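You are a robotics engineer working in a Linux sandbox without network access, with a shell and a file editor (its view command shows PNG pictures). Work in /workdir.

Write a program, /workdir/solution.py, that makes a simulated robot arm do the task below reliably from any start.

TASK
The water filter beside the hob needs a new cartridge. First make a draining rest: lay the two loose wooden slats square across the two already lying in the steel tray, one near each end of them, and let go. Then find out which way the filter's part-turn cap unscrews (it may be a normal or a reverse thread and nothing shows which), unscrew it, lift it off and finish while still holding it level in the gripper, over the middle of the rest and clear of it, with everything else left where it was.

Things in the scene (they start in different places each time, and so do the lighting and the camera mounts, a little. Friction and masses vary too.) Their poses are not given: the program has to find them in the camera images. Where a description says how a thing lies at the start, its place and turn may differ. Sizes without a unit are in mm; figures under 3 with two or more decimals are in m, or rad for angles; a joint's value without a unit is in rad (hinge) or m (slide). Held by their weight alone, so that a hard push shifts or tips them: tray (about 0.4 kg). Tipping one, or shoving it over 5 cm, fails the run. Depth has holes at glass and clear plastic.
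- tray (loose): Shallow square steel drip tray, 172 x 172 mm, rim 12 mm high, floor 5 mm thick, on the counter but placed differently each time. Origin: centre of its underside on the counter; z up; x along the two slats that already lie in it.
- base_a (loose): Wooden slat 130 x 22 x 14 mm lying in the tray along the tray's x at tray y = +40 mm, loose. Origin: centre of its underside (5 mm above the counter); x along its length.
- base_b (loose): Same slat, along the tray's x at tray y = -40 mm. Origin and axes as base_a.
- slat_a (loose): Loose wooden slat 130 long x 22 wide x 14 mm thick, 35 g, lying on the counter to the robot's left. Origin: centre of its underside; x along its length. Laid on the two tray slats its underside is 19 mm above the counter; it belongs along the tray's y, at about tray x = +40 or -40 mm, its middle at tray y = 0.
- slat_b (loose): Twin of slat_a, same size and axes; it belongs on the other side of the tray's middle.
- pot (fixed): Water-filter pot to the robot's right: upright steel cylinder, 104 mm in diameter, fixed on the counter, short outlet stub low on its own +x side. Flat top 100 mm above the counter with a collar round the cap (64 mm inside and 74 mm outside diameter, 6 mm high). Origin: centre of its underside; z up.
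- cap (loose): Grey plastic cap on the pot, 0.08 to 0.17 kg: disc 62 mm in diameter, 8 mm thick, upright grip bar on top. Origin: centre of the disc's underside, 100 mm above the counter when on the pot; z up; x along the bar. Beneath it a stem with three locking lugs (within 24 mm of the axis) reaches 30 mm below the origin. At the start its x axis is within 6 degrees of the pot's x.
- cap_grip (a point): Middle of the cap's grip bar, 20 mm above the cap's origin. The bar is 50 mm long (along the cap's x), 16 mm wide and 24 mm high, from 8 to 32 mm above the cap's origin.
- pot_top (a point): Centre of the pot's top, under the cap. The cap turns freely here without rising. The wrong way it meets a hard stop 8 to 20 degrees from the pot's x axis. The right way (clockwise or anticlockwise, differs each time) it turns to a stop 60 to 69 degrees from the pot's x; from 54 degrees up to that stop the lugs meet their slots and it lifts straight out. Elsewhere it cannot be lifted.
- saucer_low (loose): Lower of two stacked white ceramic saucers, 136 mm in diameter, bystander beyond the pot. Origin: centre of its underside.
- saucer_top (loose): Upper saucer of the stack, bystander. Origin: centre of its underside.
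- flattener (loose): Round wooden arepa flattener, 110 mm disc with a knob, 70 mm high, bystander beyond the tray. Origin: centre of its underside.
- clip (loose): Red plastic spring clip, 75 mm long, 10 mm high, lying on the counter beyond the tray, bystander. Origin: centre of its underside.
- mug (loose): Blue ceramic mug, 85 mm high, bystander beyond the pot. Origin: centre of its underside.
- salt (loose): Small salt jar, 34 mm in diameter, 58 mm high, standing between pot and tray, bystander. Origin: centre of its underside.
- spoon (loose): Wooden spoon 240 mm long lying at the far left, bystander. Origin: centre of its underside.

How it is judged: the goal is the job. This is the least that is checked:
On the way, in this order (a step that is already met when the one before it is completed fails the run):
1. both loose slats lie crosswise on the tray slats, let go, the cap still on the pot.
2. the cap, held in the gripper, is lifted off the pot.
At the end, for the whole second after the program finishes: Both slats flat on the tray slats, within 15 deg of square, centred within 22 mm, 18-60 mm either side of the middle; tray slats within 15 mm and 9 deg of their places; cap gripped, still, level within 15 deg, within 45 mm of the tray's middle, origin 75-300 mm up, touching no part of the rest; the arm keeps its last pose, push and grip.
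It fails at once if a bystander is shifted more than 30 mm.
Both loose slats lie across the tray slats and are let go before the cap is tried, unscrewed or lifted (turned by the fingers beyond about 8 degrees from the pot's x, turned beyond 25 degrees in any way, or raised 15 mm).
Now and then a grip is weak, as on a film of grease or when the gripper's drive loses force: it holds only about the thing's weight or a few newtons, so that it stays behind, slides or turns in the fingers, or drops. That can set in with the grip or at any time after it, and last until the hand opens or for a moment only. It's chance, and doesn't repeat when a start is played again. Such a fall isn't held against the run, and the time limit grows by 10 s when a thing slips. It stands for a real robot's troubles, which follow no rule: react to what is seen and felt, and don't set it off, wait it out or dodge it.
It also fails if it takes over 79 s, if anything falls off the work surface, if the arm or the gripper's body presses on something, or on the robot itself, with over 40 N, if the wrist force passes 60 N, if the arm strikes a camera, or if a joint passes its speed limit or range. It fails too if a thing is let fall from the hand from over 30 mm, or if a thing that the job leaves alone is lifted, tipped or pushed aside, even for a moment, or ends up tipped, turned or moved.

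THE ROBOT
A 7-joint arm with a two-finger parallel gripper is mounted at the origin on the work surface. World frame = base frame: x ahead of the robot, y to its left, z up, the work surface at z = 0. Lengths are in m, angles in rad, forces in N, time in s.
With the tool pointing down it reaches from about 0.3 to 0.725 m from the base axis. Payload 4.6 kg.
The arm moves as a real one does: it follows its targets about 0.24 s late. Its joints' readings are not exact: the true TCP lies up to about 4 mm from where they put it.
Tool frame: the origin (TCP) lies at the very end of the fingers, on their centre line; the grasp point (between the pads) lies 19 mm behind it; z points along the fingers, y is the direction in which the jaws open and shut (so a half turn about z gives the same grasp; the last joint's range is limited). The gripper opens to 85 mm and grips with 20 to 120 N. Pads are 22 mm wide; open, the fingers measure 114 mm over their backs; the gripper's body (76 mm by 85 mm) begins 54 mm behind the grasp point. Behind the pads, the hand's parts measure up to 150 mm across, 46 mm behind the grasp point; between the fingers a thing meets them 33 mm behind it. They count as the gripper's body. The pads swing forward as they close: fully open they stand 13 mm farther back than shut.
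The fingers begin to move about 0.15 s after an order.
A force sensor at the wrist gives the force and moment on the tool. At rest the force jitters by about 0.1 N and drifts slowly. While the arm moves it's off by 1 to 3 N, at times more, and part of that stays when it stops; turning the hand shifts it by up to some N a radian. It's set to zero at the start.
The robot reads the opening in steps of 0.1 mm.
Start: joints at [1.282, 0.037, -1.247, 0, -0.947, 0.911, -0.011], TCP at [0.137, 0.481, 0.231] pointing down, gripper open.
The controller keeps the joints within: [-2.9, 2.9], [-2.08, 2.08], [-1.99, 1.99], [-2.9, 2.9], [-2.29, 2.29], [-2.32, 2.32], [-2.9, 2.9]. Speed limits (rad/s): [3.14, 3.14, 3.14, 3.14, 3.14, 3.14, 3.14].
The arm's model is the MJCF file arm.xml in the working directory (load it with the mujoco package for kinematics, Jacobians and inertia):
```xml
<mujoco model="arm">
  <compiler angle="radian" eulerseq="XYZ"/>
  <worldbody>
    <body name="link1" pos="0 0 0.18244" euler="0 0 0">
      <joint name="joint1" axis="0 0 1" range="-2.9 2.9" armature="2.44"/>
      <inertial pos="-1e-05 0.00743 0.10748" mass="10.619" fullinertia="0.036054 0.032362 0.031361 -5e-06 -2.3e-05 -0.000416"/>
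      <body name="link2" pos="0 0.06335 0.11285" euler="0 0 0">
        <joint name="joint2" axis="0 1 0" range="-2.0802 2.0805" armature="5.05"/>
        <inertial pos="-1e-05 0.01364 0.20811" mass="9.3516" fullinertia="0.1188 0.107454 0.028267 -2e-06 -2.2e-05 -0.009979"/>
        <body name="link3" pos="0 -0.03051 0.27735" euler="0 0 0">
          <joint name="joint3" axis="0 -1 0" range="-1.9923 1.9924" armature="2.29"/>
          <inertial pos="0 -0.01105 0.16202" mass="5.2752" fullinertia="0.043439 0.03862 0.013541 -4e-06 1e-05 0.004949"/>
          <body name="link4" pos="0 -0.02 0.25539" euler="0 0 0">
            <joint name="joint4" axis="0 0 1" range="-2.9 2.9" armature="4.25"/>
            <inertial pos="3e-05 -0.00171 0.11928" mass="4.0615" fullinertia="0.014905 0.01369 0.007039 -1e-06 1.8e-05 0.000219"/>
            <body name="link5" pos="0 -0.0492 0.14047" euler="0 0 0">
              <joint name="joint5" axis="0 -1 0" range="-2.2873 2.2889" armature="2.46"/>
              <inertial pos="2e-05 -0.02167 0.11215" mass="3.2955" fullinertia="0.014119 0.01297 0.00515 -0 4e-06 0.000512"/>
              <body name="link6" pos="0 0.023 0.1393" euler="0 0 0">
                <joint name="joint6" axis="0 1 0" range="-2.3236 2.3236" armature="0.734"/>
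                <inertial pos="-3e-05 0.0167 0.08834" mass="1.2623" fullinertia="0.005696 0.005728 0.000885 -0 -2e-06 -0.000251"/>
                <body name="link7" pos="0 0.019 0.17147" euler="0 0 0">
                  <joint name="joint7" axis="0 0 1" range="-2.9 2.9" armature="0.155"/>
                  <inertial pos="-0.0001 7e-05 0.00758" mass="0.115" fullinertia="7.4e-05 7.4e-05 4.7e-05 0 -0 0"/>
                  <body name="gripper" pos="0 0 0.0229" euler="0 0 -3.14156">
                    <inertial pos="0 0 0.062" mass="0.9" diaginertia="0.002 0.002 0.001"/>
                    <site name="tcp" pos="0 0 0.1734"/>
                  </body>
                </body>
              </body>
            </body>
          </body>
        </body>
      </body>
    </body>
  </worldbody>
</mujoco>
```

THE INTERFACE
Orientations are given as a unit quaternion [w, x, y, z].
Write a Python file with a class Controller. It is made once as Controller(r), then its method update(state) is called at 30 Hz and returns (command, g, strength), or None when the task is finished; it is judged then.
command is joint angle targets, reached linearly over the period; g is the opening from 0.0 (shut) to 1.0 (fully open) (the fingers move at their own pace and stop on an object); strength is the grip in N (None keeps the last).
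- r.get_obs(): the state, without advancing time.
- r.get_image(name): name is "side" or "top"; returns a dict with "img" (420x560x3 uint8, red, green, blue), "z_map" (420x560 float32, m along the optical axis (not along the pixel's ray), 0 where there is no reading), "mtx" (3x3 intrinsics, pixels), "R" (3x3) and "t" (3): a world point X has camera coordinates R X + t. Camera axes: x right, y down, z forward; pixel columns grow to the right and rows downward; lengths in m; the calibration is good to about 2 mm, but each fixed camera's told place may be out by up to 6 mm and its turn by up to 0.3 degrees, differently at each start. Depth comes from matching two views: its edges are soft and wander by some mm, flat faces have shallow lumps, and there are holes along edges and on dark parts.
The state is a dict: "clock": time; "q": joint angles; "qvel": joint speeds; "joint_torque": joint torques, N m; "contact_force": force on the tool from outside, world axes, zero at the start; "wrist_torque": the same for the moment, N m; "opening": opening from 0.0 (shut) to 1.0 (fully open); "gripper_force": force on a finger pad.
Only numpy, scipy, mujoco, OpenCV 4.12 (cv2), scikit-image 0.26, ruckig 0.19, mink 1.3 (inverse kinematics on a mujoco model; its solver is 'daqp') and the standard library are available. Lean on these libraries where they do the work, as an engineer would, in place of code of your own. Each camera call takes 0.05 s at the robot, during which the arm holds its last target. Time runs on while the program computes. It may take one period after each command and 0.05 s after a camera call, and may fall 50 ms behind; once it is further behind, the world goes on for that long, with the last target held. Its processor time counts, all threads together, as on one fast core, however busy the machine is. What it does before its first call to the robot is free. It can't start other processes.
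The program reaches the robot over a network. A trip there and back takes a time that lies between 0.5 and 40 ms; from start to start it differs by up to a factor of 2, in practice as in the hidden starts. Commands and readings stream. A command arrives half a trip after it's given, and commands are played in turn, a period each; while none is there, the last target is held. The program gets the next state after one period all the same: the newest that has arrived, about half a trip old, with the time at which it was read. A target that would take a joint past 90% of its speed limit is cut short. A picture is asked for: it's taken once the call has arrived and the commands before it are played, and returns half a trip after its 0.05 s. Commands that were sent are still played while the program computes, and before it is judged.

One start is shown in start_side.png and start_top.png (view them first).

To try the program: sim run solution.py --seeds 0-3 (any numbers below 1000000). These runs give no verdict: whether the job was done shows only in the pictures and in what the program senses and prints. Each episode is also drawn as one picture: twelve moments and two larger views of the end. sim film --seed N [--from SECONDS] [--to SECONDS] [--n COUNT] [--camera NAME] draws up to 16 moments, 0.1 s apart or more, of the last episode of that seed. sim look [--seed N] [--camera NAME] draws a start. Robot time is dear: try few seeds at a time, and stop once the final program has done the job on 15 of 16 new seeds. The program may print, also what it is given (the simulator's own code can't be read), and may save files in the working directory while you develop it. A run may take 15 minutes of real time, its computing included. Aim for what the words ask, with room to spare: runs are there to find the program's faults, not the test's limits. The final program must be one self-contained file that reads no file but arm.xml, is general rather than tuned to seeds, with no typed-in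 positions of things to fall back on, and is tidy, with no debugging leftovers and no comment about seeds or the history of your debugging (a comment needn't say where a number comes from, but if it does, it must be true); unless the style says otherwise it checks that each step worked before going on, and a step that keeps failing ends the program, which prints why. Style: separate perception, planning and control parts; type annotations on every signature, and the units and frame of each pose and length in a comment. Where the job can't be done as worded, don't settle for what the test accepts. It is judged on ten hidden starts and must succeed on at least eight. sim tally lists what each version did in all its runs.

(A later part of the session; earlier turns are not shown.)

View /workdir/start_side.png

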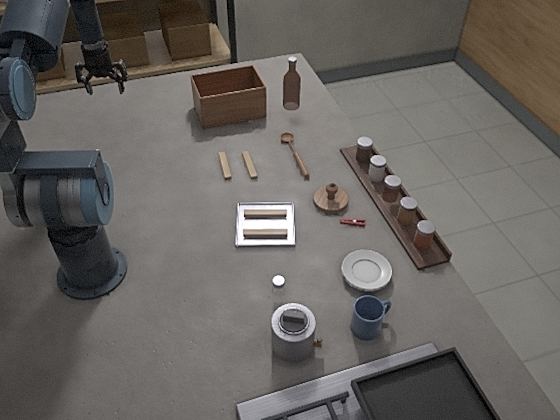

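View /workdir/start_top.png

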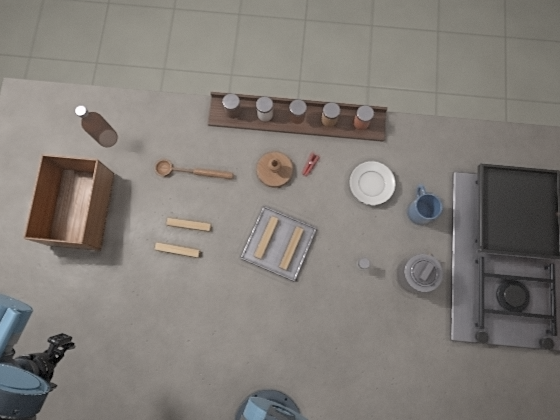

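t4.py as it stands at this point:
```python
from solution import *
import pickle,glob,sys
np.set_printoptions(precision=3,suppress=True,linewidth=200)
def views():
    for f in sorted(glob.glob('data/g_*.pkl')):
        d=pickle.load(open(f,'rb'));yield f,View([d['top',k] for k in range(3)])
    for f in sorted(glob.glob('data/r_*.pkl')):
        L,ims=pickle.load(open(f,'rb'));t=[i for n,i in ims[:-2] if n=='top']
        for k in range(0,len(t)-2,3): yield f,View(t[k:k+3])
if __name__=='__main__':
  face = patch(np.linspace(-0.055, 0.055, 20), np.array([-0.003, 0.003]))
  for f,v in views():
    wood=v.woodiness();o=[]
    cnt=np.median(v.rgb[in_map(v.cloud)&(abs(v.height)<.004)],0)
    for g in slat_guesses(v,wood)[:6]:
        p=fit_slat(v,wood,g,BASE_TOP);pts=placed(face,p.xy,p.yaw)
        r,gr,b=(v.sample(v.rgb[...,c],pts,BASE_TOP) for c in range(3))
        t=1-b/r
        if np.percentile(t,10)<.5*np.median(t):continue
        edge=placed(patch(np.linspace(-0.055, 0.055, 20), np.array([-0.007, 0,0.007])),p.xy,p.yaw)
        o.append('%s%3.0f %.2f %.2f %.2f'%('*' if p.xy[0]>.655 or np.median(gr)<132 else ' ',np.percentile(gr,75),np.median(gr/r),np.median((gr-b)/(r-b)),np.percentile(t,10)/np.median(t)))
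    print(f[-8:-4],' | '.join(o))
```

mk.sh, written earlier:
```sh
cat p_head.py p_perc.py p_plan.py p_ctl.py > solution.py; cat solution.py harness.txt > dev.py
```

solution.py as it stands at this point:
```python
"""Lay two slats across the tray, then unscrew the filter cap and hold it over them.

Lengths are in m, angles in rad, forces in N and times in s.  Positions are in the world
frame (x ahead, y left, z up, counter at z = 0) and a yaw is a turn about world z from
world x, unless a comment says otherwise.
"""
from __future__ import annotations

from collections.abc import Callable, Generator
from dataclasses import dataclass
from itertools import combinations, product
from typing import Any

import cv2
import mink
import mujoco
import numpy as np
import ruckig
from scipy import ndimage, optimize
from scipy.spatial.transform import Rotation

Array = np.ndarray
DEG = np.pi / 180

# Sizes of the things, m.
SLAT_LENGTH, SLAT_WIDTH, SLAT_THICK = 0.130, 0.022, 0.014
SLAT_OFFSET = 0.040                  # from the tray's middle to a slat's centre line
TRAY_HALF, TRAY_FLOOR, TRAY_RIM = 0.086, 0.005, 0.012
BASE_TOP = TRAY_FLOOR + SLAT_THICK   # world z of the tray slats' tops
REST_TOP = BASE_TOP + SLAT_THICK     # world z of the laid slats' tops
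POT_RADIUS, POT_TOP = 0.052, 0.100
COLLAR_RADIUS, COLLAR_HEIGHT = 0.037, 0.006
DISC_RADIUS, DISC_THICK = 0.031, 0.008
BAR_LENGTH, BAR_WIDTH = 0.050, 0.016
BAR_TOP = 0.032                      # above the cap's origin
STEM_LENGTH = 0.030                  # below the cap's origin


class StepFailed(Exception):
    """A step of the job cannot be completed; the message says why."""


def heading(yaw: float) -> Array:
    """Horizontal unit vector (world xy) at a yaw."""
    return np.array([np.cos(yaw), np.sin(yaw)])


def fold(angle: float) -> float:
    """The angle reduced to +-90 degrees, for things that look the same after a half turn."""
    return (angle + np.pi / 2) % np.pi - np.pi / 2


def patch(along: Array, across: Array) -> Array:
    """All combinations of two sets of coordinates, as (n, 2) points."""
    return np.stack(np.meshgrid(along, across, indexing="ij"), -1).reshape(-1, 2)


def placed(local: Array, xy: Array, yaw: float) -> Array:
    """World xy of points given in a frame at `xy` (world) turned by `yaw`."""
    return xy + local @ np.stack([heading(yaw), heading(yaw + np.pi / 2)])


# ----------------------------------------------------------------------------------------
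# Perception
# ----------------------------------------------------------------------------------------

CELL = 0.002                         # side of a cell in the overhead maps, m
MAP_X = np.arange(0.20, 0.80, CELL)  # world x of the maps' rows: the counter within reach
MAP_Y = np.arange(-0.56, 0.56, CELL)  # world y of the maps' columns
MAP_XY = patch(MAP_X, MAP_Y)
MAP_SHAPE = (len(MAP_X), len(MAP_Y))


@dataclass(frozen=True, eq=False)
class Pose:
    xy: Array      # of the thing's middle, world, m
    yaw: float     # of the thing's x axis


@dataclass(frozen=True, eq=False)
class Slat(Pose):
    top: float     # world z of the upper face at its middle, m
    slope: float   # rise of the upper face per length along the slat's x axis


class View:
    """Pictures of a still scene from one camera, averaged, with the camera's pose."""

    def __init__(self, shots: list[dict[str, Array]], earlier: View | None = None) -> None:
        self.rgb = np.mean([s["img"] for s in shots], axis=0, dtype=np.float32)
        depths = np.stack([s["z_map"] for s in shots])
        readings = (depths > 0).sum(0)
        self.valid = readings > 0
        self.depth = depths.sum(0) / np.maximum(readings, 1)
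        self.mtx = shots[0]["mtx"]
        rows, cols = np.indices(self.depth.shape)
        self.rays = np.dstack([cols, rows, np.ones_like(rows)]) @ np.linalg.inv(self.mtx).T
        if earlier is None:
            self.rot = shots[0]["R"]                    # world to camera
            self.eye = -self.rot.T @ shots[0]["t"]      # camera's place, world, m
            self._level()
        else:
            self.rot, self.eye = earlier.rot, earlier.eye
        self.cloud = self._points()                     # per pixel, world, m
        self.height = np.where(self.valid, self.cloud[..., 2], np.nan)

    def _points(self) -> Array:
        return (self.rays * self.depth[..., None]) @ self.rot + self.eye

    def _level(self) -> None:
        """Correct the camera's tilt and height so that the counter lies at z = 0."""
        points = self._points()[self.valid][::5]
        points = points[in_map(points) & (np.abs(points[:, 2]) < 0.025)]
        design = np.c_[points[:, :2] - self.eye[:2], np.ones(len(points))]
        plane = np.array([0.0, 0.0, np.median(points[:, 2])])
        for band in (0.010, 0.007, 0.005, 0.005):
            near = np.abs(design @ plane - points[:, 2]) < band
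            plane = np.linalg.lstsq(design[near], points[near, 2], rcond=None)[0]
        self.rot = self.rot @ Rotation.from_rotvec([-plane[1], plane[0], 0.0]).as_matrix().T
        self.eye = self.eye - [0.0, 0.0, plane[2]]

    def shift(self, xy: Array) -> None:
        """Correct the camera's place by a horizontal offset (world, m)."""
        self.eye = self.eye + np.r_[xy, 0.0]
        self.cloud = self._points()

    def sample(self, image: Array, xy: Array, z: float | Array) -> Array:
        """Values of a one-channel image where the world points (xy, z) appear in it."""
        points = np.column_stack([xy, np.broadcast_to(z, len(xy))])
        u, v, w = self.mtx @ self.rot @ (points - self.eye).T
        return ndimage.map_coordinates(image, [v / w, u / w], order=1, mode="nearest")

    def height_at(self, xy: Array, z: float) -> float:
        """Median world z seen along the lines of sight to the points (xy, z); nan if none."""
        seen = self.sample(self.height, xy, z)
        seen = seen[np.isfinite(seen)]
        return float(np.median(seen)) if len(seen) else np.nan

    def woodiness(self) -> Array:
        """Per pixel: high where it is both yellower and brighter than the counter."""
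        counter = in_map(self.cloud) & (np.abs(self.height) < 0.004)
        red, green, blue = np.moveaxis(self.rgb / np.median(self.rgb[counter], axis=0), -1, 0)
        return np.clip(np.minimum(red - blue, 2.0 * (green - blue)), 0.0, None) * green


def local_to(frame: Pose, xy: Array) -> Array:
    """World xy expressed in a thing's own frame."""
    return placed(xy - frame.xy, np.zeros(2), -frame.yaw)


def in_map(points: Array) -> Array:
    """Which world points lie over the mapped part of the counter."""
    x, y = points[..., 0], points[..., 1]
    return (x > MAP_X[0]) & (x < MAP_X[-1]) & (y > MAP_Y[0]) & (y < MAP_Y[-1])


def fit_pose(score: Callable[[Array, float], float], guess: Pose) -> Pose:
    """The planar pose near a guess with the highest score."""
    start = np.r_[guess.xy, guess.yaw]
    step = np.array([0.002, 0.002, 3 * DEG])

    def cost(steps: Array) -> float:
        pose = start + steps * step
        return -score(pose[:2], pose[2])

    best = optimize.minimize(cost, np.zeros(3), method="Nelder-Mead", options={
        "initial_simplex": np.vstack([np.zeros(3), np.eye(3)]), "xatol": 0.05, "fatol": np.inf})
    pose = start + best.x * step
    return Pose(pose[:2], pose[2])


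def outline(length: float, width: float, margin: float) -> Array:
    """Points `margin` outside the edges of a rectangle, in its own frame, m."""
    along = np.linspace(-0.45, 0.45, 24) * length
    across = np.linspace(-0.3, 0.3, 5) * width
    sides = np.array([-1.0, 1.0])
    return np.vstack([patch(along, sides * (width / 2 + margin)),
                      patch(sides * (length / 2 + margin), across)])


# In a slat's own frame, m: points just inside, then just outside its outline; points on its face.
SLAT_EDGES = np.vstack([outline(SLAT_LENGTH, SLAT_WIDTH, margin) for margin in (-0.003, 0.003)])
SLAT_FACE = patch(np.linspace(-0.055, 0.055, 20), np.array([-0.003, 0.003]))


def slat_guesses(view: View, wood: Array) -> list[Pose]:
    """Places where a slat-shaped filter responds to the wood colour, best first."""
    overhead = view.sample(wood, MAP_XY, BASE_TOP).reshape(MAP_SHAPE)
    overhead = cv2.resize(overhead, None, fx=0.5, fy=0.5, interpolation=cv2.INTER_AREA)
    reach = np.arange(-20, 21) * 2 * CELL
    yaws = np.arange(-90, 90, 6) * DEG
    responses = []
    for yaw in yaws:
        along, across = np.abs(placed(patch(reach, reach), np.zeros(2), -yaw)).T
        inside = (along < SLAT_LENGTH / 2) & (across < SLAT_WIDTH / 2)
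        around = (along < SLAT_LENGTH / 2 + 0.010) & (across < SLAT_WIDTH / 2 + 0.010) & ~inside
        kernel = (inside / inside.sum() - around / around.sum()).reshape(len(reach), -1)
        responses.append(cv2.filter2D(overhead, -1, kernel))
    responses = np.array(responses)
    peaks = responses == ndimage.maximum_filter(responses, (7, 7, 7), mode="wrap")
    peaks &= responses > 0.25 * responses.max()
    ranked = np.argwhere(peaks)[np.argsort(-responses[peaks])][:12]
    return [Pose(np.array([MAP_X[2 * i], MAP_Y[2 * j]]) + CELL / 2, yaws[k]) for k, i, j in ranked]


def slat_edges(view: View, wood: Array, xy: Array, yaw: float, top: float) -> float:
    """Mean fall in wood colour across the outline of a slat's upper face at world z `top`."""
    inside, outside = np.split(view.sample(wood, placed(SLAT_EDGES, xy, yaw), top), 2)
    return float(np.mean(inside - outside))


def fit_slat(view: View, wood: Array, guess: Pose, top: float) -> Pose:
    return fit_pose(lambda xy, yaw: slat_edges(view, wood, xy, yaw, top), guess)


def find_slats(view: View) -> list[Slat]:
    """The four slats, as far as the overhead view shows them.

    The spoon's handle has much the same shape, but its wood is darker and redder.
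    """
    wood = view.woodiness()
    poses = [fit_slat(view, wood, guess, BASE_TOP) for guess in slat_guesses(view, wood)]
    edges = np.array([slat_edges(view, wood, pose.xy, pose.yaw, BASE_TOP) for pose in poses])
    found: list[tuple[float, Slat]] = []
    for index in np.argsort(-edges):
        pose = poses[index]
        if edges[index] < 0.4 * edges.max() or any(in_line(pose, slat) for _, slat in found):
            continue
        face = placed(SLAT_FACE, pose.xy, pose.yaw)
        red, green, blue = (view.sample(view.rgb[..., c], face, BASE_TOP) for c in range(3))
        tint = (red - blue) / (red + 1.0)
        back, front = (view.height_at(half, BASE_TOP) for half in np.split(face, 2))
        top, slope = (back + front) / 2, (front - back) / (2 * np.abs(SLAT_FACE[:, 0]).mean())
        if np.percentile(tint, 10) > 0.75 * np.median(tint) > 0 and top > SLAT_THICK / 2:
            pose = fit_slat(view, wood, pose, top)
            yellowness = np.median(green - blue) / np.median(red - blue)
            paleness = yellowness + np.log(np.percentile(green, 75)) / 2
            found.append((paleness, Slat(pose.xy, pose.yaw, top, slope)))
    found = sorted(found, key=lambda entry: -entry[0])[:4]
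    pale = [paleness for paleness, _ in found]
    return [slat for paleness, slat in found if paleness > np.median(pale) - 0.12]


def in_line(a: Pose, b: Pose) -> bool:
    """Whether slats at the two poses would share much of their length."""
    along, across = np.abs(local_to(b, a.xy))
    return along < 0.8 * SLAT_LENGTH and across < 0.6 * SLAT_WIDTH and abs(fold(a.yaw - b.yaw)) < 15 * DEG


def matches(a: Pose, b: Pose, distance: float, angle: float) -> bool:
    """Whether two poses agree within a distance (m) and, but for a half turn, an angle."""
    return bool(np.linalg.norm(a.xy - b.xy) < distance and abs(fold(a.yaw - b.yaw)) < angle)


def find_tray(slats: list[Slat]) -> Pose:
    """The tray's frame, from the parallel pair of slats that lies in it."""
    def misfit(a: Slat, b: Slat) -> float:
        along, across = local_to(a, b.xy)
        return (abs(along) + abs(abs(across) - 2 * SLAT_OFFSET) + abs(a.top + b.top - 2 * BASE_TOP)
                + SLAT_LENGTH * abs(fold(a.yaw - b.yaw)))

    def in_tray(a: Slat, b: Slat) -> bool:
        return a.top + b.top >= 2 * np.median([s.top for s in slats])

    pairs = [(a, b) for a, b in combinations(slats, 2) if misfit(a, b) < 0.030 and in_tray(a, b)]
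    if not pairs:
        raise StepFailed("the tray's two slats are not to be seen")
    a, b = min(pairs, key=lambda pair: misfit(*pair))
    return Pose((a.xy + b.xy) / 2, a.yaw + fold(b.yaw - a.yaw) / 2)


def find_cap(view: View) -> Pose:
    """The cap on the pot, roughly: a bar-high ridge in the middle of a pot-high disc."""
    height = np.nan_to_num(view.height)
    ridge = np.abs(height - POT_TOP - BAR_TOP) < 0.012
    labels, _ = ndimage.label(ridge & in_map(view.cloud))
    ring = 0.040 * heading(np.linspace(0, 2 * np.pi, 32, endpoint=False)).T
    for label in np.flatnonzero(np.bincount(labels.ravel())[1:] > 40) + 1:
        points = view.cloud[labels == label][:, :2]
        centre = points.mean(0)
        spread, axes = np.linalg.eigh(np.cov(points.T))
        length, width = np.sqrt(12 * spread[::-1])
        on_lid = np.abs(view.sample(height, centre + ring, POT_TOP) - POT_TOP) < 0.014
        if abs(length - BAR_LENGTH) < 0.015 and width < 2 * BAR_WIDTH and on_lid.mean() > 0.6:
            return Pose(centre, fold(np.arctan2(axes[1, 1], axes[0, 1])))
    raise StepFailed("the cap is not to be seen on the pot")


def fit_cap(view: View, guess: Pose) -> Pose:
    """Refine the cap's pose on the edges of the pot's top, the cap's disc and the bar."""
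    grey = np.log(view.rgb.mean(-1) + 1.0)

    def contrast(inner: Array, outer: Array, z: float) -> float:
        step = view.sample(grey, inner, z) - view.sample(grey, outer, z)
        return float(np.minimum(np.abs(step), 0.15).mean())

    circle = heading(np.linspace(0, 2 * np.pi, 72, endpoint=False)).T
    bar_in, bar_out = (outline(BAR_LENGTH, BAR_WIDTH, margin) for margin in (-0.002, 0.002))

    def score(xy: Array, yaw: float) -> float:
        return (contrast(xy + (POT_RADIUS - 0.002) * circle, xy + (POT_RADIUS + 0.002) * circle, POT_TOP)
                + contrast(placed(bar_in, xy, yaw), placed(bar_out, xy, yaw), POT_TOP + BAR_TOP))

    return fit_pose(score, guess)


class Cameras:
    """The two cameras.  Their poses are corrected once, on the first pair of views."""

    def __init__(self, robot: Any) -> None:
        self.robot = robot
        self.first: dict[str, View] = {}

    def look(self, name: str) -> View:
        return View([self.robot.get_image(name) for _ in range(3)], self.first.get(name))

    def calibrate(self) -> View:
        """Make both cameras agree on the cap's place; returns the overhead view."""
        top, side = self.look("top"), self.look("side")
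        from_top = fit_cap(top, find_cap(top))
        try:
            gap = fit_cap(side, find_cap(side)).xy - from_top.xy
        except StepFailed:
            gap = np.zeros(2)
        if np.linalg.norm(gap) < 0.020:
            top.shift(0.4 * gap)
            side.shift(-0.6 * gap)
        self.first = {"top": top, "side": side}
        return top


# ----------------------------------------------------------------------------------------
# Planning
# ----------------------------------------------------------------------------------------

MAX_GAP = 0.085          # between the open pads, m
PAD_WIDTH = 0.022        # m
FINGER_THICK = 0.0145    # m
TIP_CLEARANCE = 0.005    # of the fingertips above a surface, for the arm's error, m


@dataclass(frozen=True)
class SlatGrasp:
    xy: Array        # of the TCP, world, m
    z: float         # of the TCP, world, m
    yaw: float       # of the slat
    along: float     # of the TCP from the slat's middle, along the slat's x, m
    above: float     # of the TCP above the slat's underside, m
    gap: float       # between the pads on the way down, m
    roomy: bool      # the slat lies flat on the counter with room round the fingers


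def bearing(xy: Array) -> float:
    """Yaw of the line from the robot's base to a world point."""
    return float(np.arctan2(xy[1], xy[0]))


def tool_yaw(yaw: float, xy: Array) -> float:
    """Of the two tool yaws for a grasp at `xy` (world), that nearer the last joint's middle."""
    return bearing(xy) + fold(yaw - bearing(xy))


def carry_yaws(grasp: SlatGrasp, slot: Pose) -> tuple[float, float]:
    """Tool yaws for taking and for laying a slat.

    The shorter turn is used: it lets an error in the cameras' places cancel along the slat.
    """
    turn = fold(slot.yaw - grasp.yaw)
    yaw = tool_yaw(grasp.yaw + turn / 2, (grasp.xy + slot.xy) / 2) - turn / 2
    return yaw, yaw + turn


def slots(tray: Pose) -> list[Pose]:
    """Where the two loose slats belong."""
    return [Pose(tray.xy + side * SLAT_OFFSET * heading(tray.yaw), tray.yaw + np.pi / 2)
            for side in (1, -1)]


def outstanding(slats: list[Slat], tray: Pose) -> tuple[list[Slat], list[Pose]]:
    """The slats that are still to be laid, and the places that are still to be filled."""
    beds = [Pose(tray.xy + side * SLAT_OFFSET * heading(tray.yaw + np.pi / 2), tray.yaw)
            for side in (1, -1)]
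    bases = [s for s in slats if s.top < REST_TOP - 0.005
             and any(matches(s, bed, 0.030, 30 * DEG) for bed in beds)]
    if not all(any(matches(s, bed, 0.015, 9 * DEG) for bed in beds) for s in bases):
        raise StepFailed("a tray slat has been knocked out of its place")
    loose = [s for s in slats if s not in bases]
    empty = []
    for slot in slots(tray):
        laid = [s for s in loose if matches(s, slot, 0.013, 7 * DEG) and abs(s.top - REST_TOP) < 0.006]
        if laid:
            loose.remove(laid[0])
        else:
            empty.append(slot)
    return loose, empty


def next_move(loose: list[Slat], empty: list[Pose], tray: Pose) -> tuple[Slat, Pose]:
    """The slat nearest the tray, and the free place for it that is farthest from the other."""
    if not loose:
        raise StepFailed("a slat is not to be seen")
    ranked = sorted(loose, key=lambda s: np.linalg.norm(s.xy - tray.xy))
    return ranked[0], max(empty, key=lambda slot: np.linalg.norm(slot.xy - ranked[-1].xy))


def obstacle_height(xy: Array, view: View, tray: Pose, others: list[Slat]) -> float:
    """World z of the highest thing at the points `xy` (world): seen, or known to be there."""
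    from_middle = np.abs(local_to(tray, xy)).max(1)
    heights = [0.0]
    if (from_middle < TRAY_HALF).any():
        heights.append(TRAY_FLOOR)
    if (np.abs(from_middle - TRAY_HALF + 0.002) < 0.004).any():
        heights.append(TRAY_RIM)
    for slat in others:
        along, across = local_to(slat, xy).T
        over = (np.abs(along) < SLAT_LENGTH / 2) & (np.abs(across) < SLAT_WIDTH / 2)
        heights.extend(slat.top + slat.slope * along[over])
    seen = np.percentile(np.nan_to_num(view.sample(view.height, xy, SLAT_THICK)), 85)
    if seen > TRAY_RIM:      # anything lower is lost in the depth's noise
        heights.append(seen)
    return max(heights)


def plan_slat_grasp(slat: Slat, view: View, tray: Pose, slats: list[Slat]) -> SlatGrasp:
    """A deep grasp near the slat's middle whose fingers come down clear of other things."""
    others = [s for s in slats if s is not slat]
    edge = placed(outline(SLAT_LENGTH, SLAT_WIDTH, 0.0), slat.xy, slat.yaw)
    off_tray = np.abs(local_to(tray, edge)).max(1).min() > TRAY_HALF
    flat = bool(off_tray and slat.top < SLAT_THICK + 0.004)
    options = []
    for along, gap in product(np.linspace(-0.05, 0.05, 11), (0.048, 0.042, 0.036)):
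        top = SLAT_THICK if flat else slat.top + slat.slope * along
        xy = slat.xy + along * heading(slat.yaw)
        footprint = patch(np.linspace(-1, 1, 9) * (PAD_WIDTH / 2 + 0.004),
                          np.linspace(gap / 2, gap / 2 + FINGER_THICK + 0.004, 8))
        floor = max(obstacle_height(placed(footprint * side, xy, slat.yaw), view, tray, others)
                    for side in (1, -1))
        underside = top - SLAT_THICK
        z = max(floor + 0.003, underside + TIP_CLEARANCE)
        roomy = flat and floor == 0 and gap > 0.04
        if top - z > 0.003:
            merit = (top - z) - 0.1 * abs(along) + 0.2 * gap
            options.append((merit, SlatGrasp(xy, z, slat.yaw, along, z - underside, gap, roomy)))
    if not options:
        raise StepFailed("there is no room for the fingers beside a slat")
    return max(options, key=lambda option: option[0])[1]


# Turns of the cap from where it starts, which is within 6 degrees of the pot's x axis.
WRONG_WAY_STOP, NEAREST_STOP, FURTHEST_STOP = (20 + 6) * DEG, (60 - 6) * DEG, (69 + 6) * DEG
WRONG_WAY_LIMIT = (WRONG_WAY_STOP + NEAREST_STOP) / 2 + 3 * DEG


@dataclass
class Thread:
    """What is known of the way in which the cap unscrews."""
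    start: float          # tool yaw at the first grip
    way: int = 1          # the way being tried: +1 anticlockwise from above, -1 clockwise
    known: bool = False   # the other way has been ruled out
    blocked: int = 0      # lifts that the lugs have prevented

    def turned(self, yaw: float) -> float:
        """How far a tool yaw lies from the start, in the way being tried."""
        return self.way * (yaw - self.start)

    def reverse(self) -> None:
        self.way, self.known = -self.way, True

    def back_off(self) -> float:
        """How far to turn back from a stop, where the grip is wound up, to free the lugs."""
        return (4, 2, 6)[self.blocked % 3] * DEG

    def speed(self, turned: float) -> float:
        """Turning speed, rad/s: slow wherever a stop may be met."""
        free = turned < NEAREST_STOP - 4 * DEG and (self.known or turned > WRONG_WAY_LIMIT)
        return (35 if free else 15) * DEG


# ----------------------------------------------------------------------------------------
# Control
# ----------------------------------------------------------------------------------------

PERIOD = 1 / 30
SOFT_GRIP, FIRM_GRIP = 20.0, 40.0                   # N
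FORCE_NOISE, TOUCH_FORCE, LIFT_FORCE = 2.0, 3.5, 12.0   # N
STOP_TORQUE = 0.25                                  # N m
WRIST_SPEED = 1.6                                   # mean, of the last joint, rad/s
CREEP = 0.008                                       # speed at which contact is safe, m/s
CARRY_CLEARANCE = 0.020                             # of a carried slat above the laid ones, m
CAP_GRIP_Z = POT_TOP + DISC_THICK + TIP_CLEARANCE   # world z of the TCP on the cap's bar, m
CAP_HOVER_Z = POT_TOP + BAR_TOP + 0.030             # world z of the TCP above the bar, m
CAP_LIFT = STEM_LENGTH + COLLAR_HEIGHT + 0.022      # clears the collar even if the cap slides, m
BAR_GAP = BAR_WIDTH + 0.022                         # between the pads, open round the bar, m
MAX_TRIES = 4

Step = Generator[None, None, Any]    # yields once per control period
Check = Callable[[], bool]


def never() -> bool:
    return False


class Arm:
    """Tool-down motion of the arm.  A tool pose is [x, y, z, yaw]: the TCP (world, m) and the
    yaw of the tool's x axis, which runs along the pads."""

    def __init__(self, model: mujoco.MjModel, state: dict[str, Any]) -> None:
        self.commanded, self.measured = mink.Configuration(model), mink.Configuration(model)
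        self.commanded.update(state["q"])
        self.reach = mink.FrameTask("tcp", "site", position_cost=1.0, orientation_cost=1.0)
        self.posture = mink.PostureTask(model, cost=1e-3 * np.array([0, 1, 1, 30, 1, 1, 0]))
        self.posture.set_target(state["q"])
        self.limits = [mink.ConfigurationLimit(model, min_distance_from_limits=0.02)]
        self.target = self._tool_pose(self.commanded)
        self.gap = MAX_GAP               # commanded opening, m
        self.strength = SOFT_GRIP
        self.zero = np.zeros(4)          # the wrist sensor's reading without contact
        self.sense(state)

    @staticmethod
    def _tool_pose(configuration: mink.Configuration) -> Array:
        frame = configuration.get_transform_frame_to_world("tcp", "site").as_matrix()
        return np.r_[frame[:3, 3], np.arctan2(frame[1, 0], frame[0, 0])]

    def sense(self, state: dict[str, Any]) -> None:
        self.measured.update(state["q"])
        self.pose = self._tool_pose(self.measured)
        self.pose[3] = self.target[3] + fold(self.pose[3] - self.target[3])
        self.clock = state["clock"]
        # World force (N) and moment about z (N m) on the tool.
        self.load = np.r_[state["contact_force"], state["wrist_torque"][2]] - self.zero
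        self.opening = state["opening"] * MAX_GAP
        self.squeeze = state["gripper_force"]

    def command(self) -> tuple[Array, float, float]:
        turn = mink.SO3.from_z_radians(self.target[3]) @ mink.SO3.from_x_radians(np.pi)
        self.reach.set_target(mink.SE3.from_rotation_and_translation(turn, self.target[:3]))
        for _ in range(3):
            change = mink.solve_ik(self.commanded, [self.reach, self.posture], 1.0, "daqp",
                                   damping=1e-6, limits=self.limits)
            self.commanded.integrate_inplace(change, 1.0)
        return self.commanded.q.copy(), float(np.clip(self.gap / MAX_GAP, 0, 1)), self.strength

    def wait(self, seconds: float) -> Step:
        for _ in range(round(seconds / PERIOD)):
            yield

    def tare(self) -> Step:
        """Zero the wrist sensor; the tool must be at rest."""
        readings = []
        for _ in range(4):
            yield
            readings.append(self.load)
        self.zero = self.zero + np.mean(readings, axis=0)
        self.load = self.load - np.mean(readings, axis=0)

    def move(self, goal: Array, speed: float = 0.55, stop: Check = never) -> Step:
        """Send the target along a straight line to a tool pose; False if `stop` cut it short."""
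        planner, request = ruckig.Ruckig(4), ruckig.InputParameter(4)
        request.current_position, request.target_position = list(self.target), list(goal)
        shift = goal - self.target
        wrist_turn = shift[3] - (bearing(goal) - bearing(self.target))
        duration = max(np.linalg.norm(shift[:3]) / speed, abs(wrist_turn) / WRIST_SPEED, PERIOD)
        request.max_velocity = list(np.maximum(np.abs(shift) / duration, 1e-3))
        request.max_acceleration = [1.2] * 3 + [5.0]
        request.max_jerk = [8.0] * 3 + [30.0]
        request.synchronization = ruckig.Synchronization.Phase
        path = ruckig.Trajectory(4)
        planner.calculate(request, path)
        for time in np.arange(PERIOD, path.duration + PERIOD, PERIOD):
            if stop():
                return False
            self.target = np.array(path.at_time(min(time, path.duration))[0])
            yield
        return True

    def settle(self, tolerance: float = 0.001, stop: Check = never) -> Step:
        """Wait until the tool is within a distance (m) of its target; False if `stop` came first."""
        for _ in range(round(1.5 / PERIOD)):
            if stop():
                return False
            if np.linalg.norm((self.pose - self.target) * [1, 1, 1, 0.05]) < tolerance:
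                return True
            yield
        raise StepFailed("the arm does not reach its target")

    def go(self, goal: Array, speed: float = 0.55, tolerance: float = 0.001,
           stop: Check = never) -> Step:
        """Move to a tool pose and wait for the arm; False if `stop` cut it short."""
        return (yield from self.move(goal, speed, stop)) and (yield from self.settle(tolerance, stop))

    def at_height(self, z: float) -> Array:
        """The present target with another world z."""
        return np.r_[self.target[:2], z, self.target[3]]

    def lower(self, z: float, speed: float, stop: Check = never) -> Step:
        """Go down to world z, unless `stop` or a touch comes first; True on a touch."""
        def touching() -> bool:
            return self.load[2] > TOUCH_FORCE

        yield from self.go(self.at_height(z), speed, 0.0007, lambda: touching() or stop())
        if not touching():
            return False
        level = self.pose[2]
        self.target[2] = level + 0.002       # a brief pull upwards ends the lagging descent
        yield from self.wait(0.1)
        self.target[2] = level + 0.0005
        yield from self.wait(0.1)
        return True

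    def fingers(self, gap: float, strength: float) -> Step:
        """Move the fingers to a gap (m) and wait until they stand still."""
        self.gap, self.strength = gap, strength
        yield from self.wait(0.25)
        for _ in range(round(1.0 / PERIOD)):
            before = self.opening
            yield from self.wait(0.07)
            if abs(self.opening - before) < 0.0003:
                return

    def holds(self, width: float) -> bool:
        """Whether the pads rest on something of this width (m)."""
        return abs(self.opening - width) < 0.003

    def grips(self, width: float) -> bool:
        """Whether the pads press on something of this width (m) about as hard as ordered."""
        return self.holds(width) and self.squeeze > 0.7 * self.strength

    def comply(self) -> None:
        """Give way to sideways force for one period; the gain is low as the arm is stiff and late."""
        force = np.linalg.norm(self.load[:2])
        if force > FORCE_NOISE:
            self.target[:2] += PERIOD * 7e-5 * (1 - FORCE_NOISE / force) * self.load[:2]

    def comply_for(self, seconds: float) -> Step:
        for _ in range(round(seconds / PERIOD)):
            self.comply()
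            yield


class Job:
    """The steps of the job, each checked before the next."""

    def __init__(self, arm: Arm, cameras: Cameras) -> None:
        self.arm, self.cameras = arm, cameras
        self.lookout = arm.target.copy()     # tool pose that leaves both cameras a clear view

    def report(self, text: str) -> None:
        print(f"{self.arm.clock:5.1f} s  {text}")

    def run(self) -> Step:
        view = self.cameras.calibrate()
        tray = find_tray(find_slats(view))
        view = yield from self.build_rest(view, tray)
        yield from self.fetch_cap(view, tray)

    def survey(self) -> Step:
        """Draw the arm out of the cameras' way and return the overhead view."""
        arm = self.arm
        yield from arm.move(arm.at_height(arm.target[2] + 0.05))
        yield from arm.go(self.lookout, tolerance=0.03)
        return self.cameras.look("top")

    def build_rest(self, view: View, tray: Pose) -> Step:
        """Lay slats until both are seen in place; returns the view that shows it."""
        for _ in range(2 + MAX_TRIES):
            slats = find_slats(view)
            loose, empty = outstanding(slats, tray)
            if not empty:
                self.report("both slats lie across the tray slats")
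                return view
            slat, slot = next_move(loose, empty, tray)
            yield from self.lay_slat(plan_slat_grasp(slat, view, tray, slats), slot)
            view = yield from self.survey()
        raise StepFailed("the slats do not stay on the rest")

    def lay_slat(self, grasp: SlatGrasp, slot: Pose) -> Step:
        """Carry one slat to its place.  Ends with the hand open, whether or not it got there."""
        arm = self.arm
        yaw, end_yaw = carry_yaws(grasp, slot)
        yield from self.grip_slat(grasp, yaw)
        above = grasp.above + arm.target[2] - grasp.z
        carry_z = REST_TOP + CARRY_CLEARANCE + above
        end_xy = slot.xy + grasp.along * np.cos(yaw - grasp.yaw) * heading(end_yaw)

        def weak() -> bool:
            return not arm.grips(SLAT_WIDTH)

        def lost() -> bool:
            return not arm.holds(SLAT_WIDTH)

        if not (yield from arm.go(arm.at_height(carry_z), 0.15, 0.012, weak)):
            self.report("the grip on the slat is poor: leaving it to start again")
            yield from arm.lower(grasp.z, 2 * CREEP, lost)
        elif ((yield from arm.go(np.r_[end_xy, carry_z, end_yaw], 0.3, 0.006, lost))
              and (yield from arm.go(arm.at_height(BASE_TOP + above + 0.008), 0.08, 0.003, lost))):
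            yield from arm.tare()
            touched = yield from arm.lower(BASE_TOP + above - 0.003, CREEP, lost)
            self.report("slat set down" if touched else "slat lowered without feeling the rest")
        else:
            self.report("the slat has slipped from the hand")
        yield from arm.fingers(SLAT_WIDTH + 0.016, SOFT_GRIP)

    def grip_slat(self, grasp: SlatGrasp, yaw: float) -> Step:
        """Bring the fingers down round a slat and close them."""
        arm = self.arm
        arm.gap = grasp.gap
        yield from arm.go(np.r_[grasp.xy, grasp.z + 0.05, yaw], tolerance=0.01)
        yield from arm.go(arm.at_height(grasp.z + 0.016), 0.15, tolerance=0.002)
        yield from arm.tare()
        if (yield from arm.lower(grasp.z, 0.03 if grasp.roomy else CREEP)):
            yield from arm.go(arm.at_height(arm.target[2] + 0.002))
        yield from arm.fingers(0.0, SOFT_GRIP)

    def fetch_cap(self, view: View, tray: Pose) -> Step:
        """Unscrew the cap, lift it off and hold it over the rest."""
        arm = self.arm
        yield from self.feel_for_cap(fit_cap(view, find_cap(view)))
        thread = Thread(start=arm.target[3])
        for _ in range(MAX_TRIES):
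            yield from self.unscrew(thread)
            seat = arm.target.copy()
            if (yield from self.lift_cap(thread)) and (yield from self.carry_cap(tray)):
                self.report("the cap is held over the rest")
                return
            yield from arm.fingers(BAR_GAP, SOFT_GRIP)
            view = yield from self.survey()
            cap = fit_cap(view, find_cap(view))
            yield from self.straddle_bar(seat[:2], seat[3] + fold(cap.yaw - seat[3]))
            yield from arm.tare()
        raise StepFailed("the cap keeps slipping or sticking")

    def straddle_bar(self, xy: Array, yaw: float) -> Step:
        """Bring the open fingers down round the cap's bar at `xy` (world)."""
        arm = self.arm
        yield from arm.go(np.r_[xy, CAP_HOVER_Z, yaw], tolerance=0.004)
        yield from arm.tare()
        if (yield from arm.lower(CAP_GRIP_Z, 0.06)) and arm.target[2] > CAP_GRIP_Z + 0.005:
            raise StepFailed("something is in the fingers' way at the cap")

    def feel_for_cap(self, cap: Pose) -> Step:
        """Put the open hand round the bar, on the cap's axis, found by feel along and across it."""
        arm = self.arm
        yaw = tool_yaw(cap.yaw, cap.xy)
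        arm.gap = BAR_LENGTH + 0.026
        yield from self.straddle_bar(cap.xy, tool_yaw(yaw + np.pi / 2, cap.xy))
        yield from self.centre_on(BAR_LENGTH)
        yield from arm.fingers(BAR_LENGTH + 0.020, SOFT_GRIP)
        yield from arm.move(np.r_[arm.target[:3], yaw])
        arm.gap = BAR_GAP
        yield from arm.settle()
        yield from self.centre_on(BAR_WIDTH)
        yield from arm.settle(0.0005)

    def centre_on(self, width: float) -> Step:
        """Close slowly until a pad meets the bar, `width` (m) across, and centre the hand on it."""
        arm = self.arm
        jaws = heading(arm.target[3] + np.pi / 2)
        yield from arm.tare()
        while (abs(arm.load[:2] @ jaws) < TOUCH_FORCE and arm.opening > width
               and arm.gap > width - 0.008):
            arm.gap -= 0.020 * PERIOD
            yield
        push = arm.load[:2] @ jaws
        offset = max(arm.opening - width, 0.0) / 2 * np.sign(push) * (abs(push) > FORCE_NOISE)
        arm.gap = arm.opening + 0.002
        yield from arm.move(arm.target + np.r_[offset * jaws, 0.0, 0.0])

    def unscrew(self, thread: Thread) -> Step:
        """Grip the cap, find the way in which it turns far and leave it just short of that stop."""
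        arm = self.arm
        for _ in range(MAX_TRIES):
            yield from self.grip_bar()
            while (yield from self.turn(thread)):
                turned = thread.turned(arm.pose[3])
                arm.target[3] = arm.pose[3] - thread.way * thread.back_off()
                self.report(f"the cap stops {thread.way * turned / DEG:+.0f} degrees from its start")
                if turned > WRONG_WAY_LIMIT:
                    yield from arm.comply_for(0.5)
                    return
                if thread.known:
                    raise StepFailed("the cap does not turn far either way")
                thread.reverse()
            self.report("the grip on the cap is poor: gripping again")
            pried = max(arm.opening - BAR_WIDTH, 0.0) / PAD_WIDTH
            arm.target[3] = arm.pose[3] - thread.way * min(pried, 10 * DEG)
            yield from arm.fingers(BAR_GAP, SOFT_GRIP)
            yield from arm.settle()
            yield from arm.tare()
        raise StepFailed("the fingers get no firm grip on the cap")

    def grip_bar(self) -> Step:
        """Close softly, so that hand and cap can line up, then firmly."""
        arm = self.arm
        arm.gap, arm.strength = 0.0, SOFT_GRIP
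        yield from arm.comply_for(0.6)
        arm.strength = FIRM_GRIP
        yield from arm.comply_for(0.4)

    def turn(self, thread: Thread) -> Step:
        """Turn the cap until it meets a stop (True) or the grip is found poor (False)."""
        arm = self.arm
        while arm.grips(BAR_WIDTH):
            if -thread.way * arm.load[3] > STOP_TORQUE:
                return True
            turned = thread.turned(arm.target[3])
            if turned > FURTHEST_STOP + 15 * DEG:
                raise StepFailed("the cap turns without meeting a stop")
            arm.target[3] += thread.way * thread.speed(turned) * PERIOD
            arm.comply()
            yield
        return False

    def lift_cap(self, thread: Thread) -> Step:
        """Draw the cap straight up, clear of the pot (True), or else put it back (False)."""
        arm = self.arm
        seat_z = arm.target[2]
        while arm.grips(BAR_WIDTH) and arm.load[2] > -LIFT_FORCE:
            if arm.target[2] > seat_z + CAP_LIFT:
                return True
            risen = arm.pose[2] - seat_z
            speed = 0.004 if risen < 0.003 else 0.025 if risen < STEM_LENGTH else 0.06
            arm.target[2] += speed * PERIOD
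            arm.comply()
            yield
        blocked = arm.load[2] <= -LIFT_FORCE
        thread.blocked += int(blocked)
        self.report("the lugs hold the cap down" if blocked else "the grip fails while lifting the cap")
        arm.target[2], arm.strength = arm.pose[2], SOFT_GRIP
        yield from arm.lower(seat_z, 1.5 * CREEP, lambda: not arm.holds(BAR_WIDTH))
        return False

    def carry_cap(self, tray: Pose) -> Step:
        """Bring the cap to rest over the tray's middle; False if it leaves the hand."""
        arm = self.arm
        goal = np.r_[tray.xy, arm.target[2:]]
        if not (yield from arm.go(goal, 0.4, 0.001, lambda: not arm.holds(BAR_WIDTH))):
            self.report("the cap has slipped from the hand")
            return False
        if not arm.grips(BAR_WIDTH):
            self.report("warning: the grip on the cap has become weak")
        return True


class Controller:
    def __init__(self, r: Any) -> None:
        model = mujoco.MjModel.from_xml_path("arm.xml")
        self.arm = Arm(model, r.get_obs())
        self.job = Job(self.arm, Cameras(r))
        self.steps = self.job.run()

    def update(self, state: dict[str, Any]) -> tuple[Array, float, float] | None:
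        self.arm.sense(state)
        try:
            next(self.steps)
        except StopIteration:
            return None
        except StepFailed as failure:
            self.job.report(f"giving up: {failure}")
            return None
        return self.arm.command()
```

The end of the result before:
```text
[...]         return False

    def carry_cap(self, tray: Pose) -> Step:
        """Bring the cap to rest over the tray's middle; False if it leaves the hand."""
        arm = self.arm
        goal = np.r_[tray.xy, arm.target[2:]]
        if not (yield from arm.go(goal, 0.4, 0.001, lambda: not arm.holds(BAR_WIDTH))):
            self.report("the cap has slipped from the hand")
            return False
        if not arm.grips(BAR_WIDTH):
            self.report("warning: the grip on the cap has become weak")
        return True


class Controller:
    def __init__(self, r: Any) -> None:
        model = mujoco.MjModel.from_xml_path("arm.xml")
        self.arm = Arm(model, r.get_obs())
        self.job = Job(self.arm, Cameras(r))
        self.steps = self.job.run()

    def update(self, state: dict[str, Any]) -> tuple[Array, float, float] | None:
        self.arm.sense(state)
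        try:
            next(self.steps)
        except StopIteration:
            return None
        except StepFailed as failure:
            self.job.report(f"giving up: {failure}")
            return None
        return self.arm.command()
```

```bash
cd /workdir; python - <<'E'
s=open('p_ctl.py').read()
s=s.replace('''        if (yield from arm.lower(CAP_GRIP_Z, 0.06)) and arm.target[2] > CAP_GRIP_Z + 0.005:
            raise StepFailed("something is in the fingers' way at the cap")
''','''        for speed in (0.06, CREEP):      # a touch felt at speed may be only the sensor's error
            yield from arm.tare()
            if not (yield from arm.lower(CAP_GRIP_Z, speed)) or arm.target[2] < CAP_GRIP_Z + 0.005:
                return
        raise StepFailed("something is in the fingers' way at the cap")
''').replace('''tolerance=0.004)
        yield from arm.tare()
        for speed''','''tolerance=0.004)
        for speed''')
a=s.index('    def unscrew');b=s.index('    def grip_bar')
s=s[:a]+'''    def unscrew(self, thread: Thread) -> Step:
        """Grip the cap and turn it to where it lifts out, gripping again if the grip is poor."""
        arm = self.arm
        for _ in range(MAX_TRIES):
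            yield from self.grip_bar()
            if (yield from self.find_far_stop(thread)) and (yield from self.grip_bears_load()):
                return
            self.report("the grip on the cap is poor: gripping again")
            pried = max(arm.opening - BAR_WIDTH, 0.0) / PAD_WIDTH    # hand's turn beyond the bar's
            arm.target[3] = arm.pose[3] - thread.way * min(pried, 10 * DEG)
            yield from arm.fingers(BAR_GAP, SOFT_GRIP)
            yield from arm.settle()
            yield from arm.tare()
        raise StepFailed("the fingers get no firm grip on the cap")

    def find_far_stop(self, thread: Thread) -> Step:
        """Find the way the cap turns far and end just short of that stop; False on a poor grip."""
        arm = self.arm
        while (yield from self.turn(thread)):
            turned = thread.turned(arm.pose[3])
            arm.target[3] = arm.pose[3] - thread.way * thread.back_off()
            self.report(f"the cap stops {thread.way * turned / DEG:+.0f} degrees from its start")
            if turned > WRONG_WAY_LIMIT:
                yield from arm.comply_for(0.5)
                return True
            if thread.known:
                raise StepFailed("the cap does not turn far either way")
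            thread.reverse()
        return False

    def grip_bears_load(self) -> Step:
        """Press the cap lightly on its seat; True if the pads pass on well over its weight."""
        arm = self.arm
        seat_z = arm.target[2]
        while arm.load[2] < PROOF_FORCE and arm.target[2] > seat_z - 0.002:
            arm.target[2] -= 0.002 * PERIOD
            yield
        arm.target[2] = seat_z
        return arm.load[2] >= PROOF_FORCE

'''+s[b:]
s=s.replace('''        arm.target[2], arm.strength = arm.pose[2], SOFT_GRIP
        yield from arm.lower(seat_z, 1.5 * CREEP,''','''        arm.target[2] = arm.pose[2]
        yield from arm.lower(seat_z, CREEP,''')
s=s.replace("FORCE_NOISE, TOUCH_FORCE, LIFT_FORCE = 2.0, 3.5, 12.0   # N\n","""FORCE_NOISE, TOUCH_FORCE = 2.0, 3.5                 # N
PROOF_FORCE = 5.0                                   # that a sound grip on the cap bears, N
LIFT_FORCE = 12.0                                   # pull at which the cap counts as locked, N
""")
s=s.replace('''        request.current_position, request.target_position = list(self.target), list(goal)
''','''        request.current_position, request.target_position = list(self.target), list(goal)
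''')
s=s.replace('''        return (yield from self.move(goal, speed, stop)) and (yield from self.settle(tolerance, stop))''','''        sent = yield from self.move(goal, speed, stop)
        return sent and (yield from self.settle(tolerance, stop))''')
s=s.replace('"""Wait until the tool is within a distance (m) of its target; False if `stop` came first."""','"""Wait until the tool is within a distance (m) of its target; False on `stop`."""')
s=s.replace('"""Give way to sideways force for one period; the gain is low as the arm is stiff and late."""','"""Give way to sideways force for one period, slowly, as the arm is stiff and late."""')
s=s.replace('''        self.report("the lugs hold the cap down" if blocked else "the grip fails while lifting the cap")''','''        self.report("the lugs hold the cap down" if blocked else "the grip fails in the lift")''')
s=s.replace("touch comes first; True on a touch.\"\"\"","touch comes first; True on a touch.\"\"\"").replace('"""Go down to world z, unless','"""Go down to world z (m) at a speed (m/s), unless').replace(" a touch comes first; True on a touch.\"\"\""," a touch (True) comes first.\"\"\"")
s=s.replace('''    def command(self) -> tuple[Array, float, float]:
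''','''    def command(self) -> tuple[Array, float, float]:
        """Joint angles (rad) for the target, the opening (0 to 1) and the grip (N)."""
''').replace('''    def sense(self, state: dict[str, Any]) -> None:
''','''    def sense(self, state: dict[str, Any]) -> None:
        """Take in the robot's state: tool pose, wrist load, opening (m) and pad force (N)."""
''').replace('''class Controller:
''','''class Controller:
    """Runs the job, one period per update."""

''').replace("above = grasp.above + arm.target[2] - grasp.z\n","above = grasp.above + arm.target[2] - grasp.z    # TCP above the slat's underside, m\n")
open('p_ctl.py','w').write(s)

s=open('p_head.py').read()
s=s.replace("COLLAR_RADIUS, COLLAR_HEIGHT = 0.037, 0.006\nDISC_RADIUS, DISC_THICK = 0.031, 0.008\n","COLLAR_HEIGHT, DISC_THICK = 0.006, 0.008\n")
open('p_head.py','w').write(s)
s=open('p_perc.py').read()
s=s.replace("on the edges of the pot's top, the cap's disc and the bar.","on the edges of the pot's top and of the bar.")
s=s.replace('''        return (contrast(xy + (POT_RADIUS - 0.002) * circle, xy + (POT_RADIUS + 0.002) * circle, POT_TOP)
                + contrast(placed(bar_in, xy, yaw), placed(bar_out, xy, yaw), POT_TOP + BAR_TOP))''','''        return (contrast(xy + pot_in, xy + pot_out, POT_TOP)
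                + contrast(placed(bar_in, xy, yaw), placed(bar_out, xy, yaw), POT_TOP + BAR_TOP))''')
s=s.replace("    bar_in, bar_out =","    pot_in, pot_out = ((POT_RADIUS + margin) * circle for margin in (-0.002, 0.002))\n    bar_in, bar_out =")
s=s.replace('''    return along < 0.8 * SLAT_LENGTH and across < 0.6 * SLAT_WIDTH and abs(fold(a.yaw - b.yaw)) < 15 * DEG''','''    parallel = abs(fold(a.yaw - b.yaw)) < 15 * DEG
    return parallel and along < 0.8 * SLAT_LENGTH and across < 0.6 * SLAT_WIDTH''')
s=s.replace('''top: float) -> Pose:
    return fit_pose''','''top: float) -> Pose:
    """Refine the pose of a slat whose upper face is at world z `top`."""
    return fit_pose''')
open('p_perc.py','w').write(s)
s=open('p_plan.py').read()
s=s.replace('''        laid = [s for s in loose if matches(s, slot, 0.013, 7 * DEG) and abs(s.top - REST_TOP) < 0.006]''','''        laid = [s for s in loose
                if matches(s, slot, 0.013, 7 * DEG) and abs(s.top - REST_TOP) < 0.006]''')
open('p_plan.py','w').write(s)
E
sh mk.sh; awk 'length>100{print FILENAME": "FNR": "length}' solution.py
cat > t10.py <<'E'
from t4 import *
o=[]
for f,v in views():
    h=np.nan_to_num(v.height)
    try: c=find_cap(v)
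    except StepFailed: print('none',f);continue
    lab,_=ndimage.label((abs(h-.132)<.012)&in_map(v.cloud));d=np.linalg.norm(v.cloud[...,:2]-c.xy,axis=-1);l=np.bincount(lab[(d<.02)&(lab>0)]).argmax()
    p=v.cloud[lab==l][:,:2];ring=.04*heading(np.linspace(0,6.28,32)).T;r=fit_cap(v,c)
    o.append(np.r_[len(p),np.sqrt(12*np.linalg.eigvalsh(np.cov(p.T)))*1e3,(abs(v.sample(h,c.xy+ring,.1)-.1)<.014).mean(),np.linalg.norm(r.xy-c.xy)*1e3,abs(r.yaw-c.yaw)/DEG])
print(len(o),np.percentile(o,[0,5,50,95,100],axis=0))
E
python t10.py; sim run dev.py --seeds 21-22
```

```text
none data/r_5354165611.pkl
none data/r_5354493741.pkl
none data/r_5354529856.pkl
none data/r_5354612971.pkl
96 [[100.     14.971  43.512   1.      0.287   0.036]
 [105.     15.512  45.933   1.      0.324   0.272]
 [119.     18.024  48.562   1.      1.361   2.144]
 [139.     20.139  51.368   1.      3.361   7.242]
 [155.     21.231  52.623   1.      4.077   9.398]]
seed 21: ran (45.6 s, 0.75 s of it while the program computed)
  peaks (forces smoothed over 0.04 s; joint_speed as a share of its limit): {'wrist_N': 21.91, 'joint_speed': 0.5}
  printed:
    /workdir/data/r_6006462534.pkl
      9.5 s  slat set down
     21.0 s  slat set down
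     23.6 s  both slats lie across the tray slats
     36.0 s  the cap stops +18 degrees from its start
     38.9 s  the cap stops -62 degrees from its start
     44.1 s  the cap is held over the rest
seed 22: ran (46.68 s, 0.77 s of it while the program computed)
  peaks (forces smoothed over 0.04 s; joint_speed as a share of its limit): {'wrist_N': 23.0, 'joint_speed': 0.52}
  printed:
    /workdir/data/r_6006297742.pkl
      9.6 s  slat set down
     21.2 s  slat set down
     23.8 s  both slats lie across the tray slats
     34.5 s  the grip on the cap is poor: gripping again
     37.5 s  the cap stops +17 degrees from its start
     40.3 s  the cap stops -61 degrees from its start
     45.2 s  the cap is held over the rest
seed 21 drawn, picture: /workdir/pics/film_35_21.png
seed 22 drawn, picture: /workdir/pics/film_35_22.png
2 run
```

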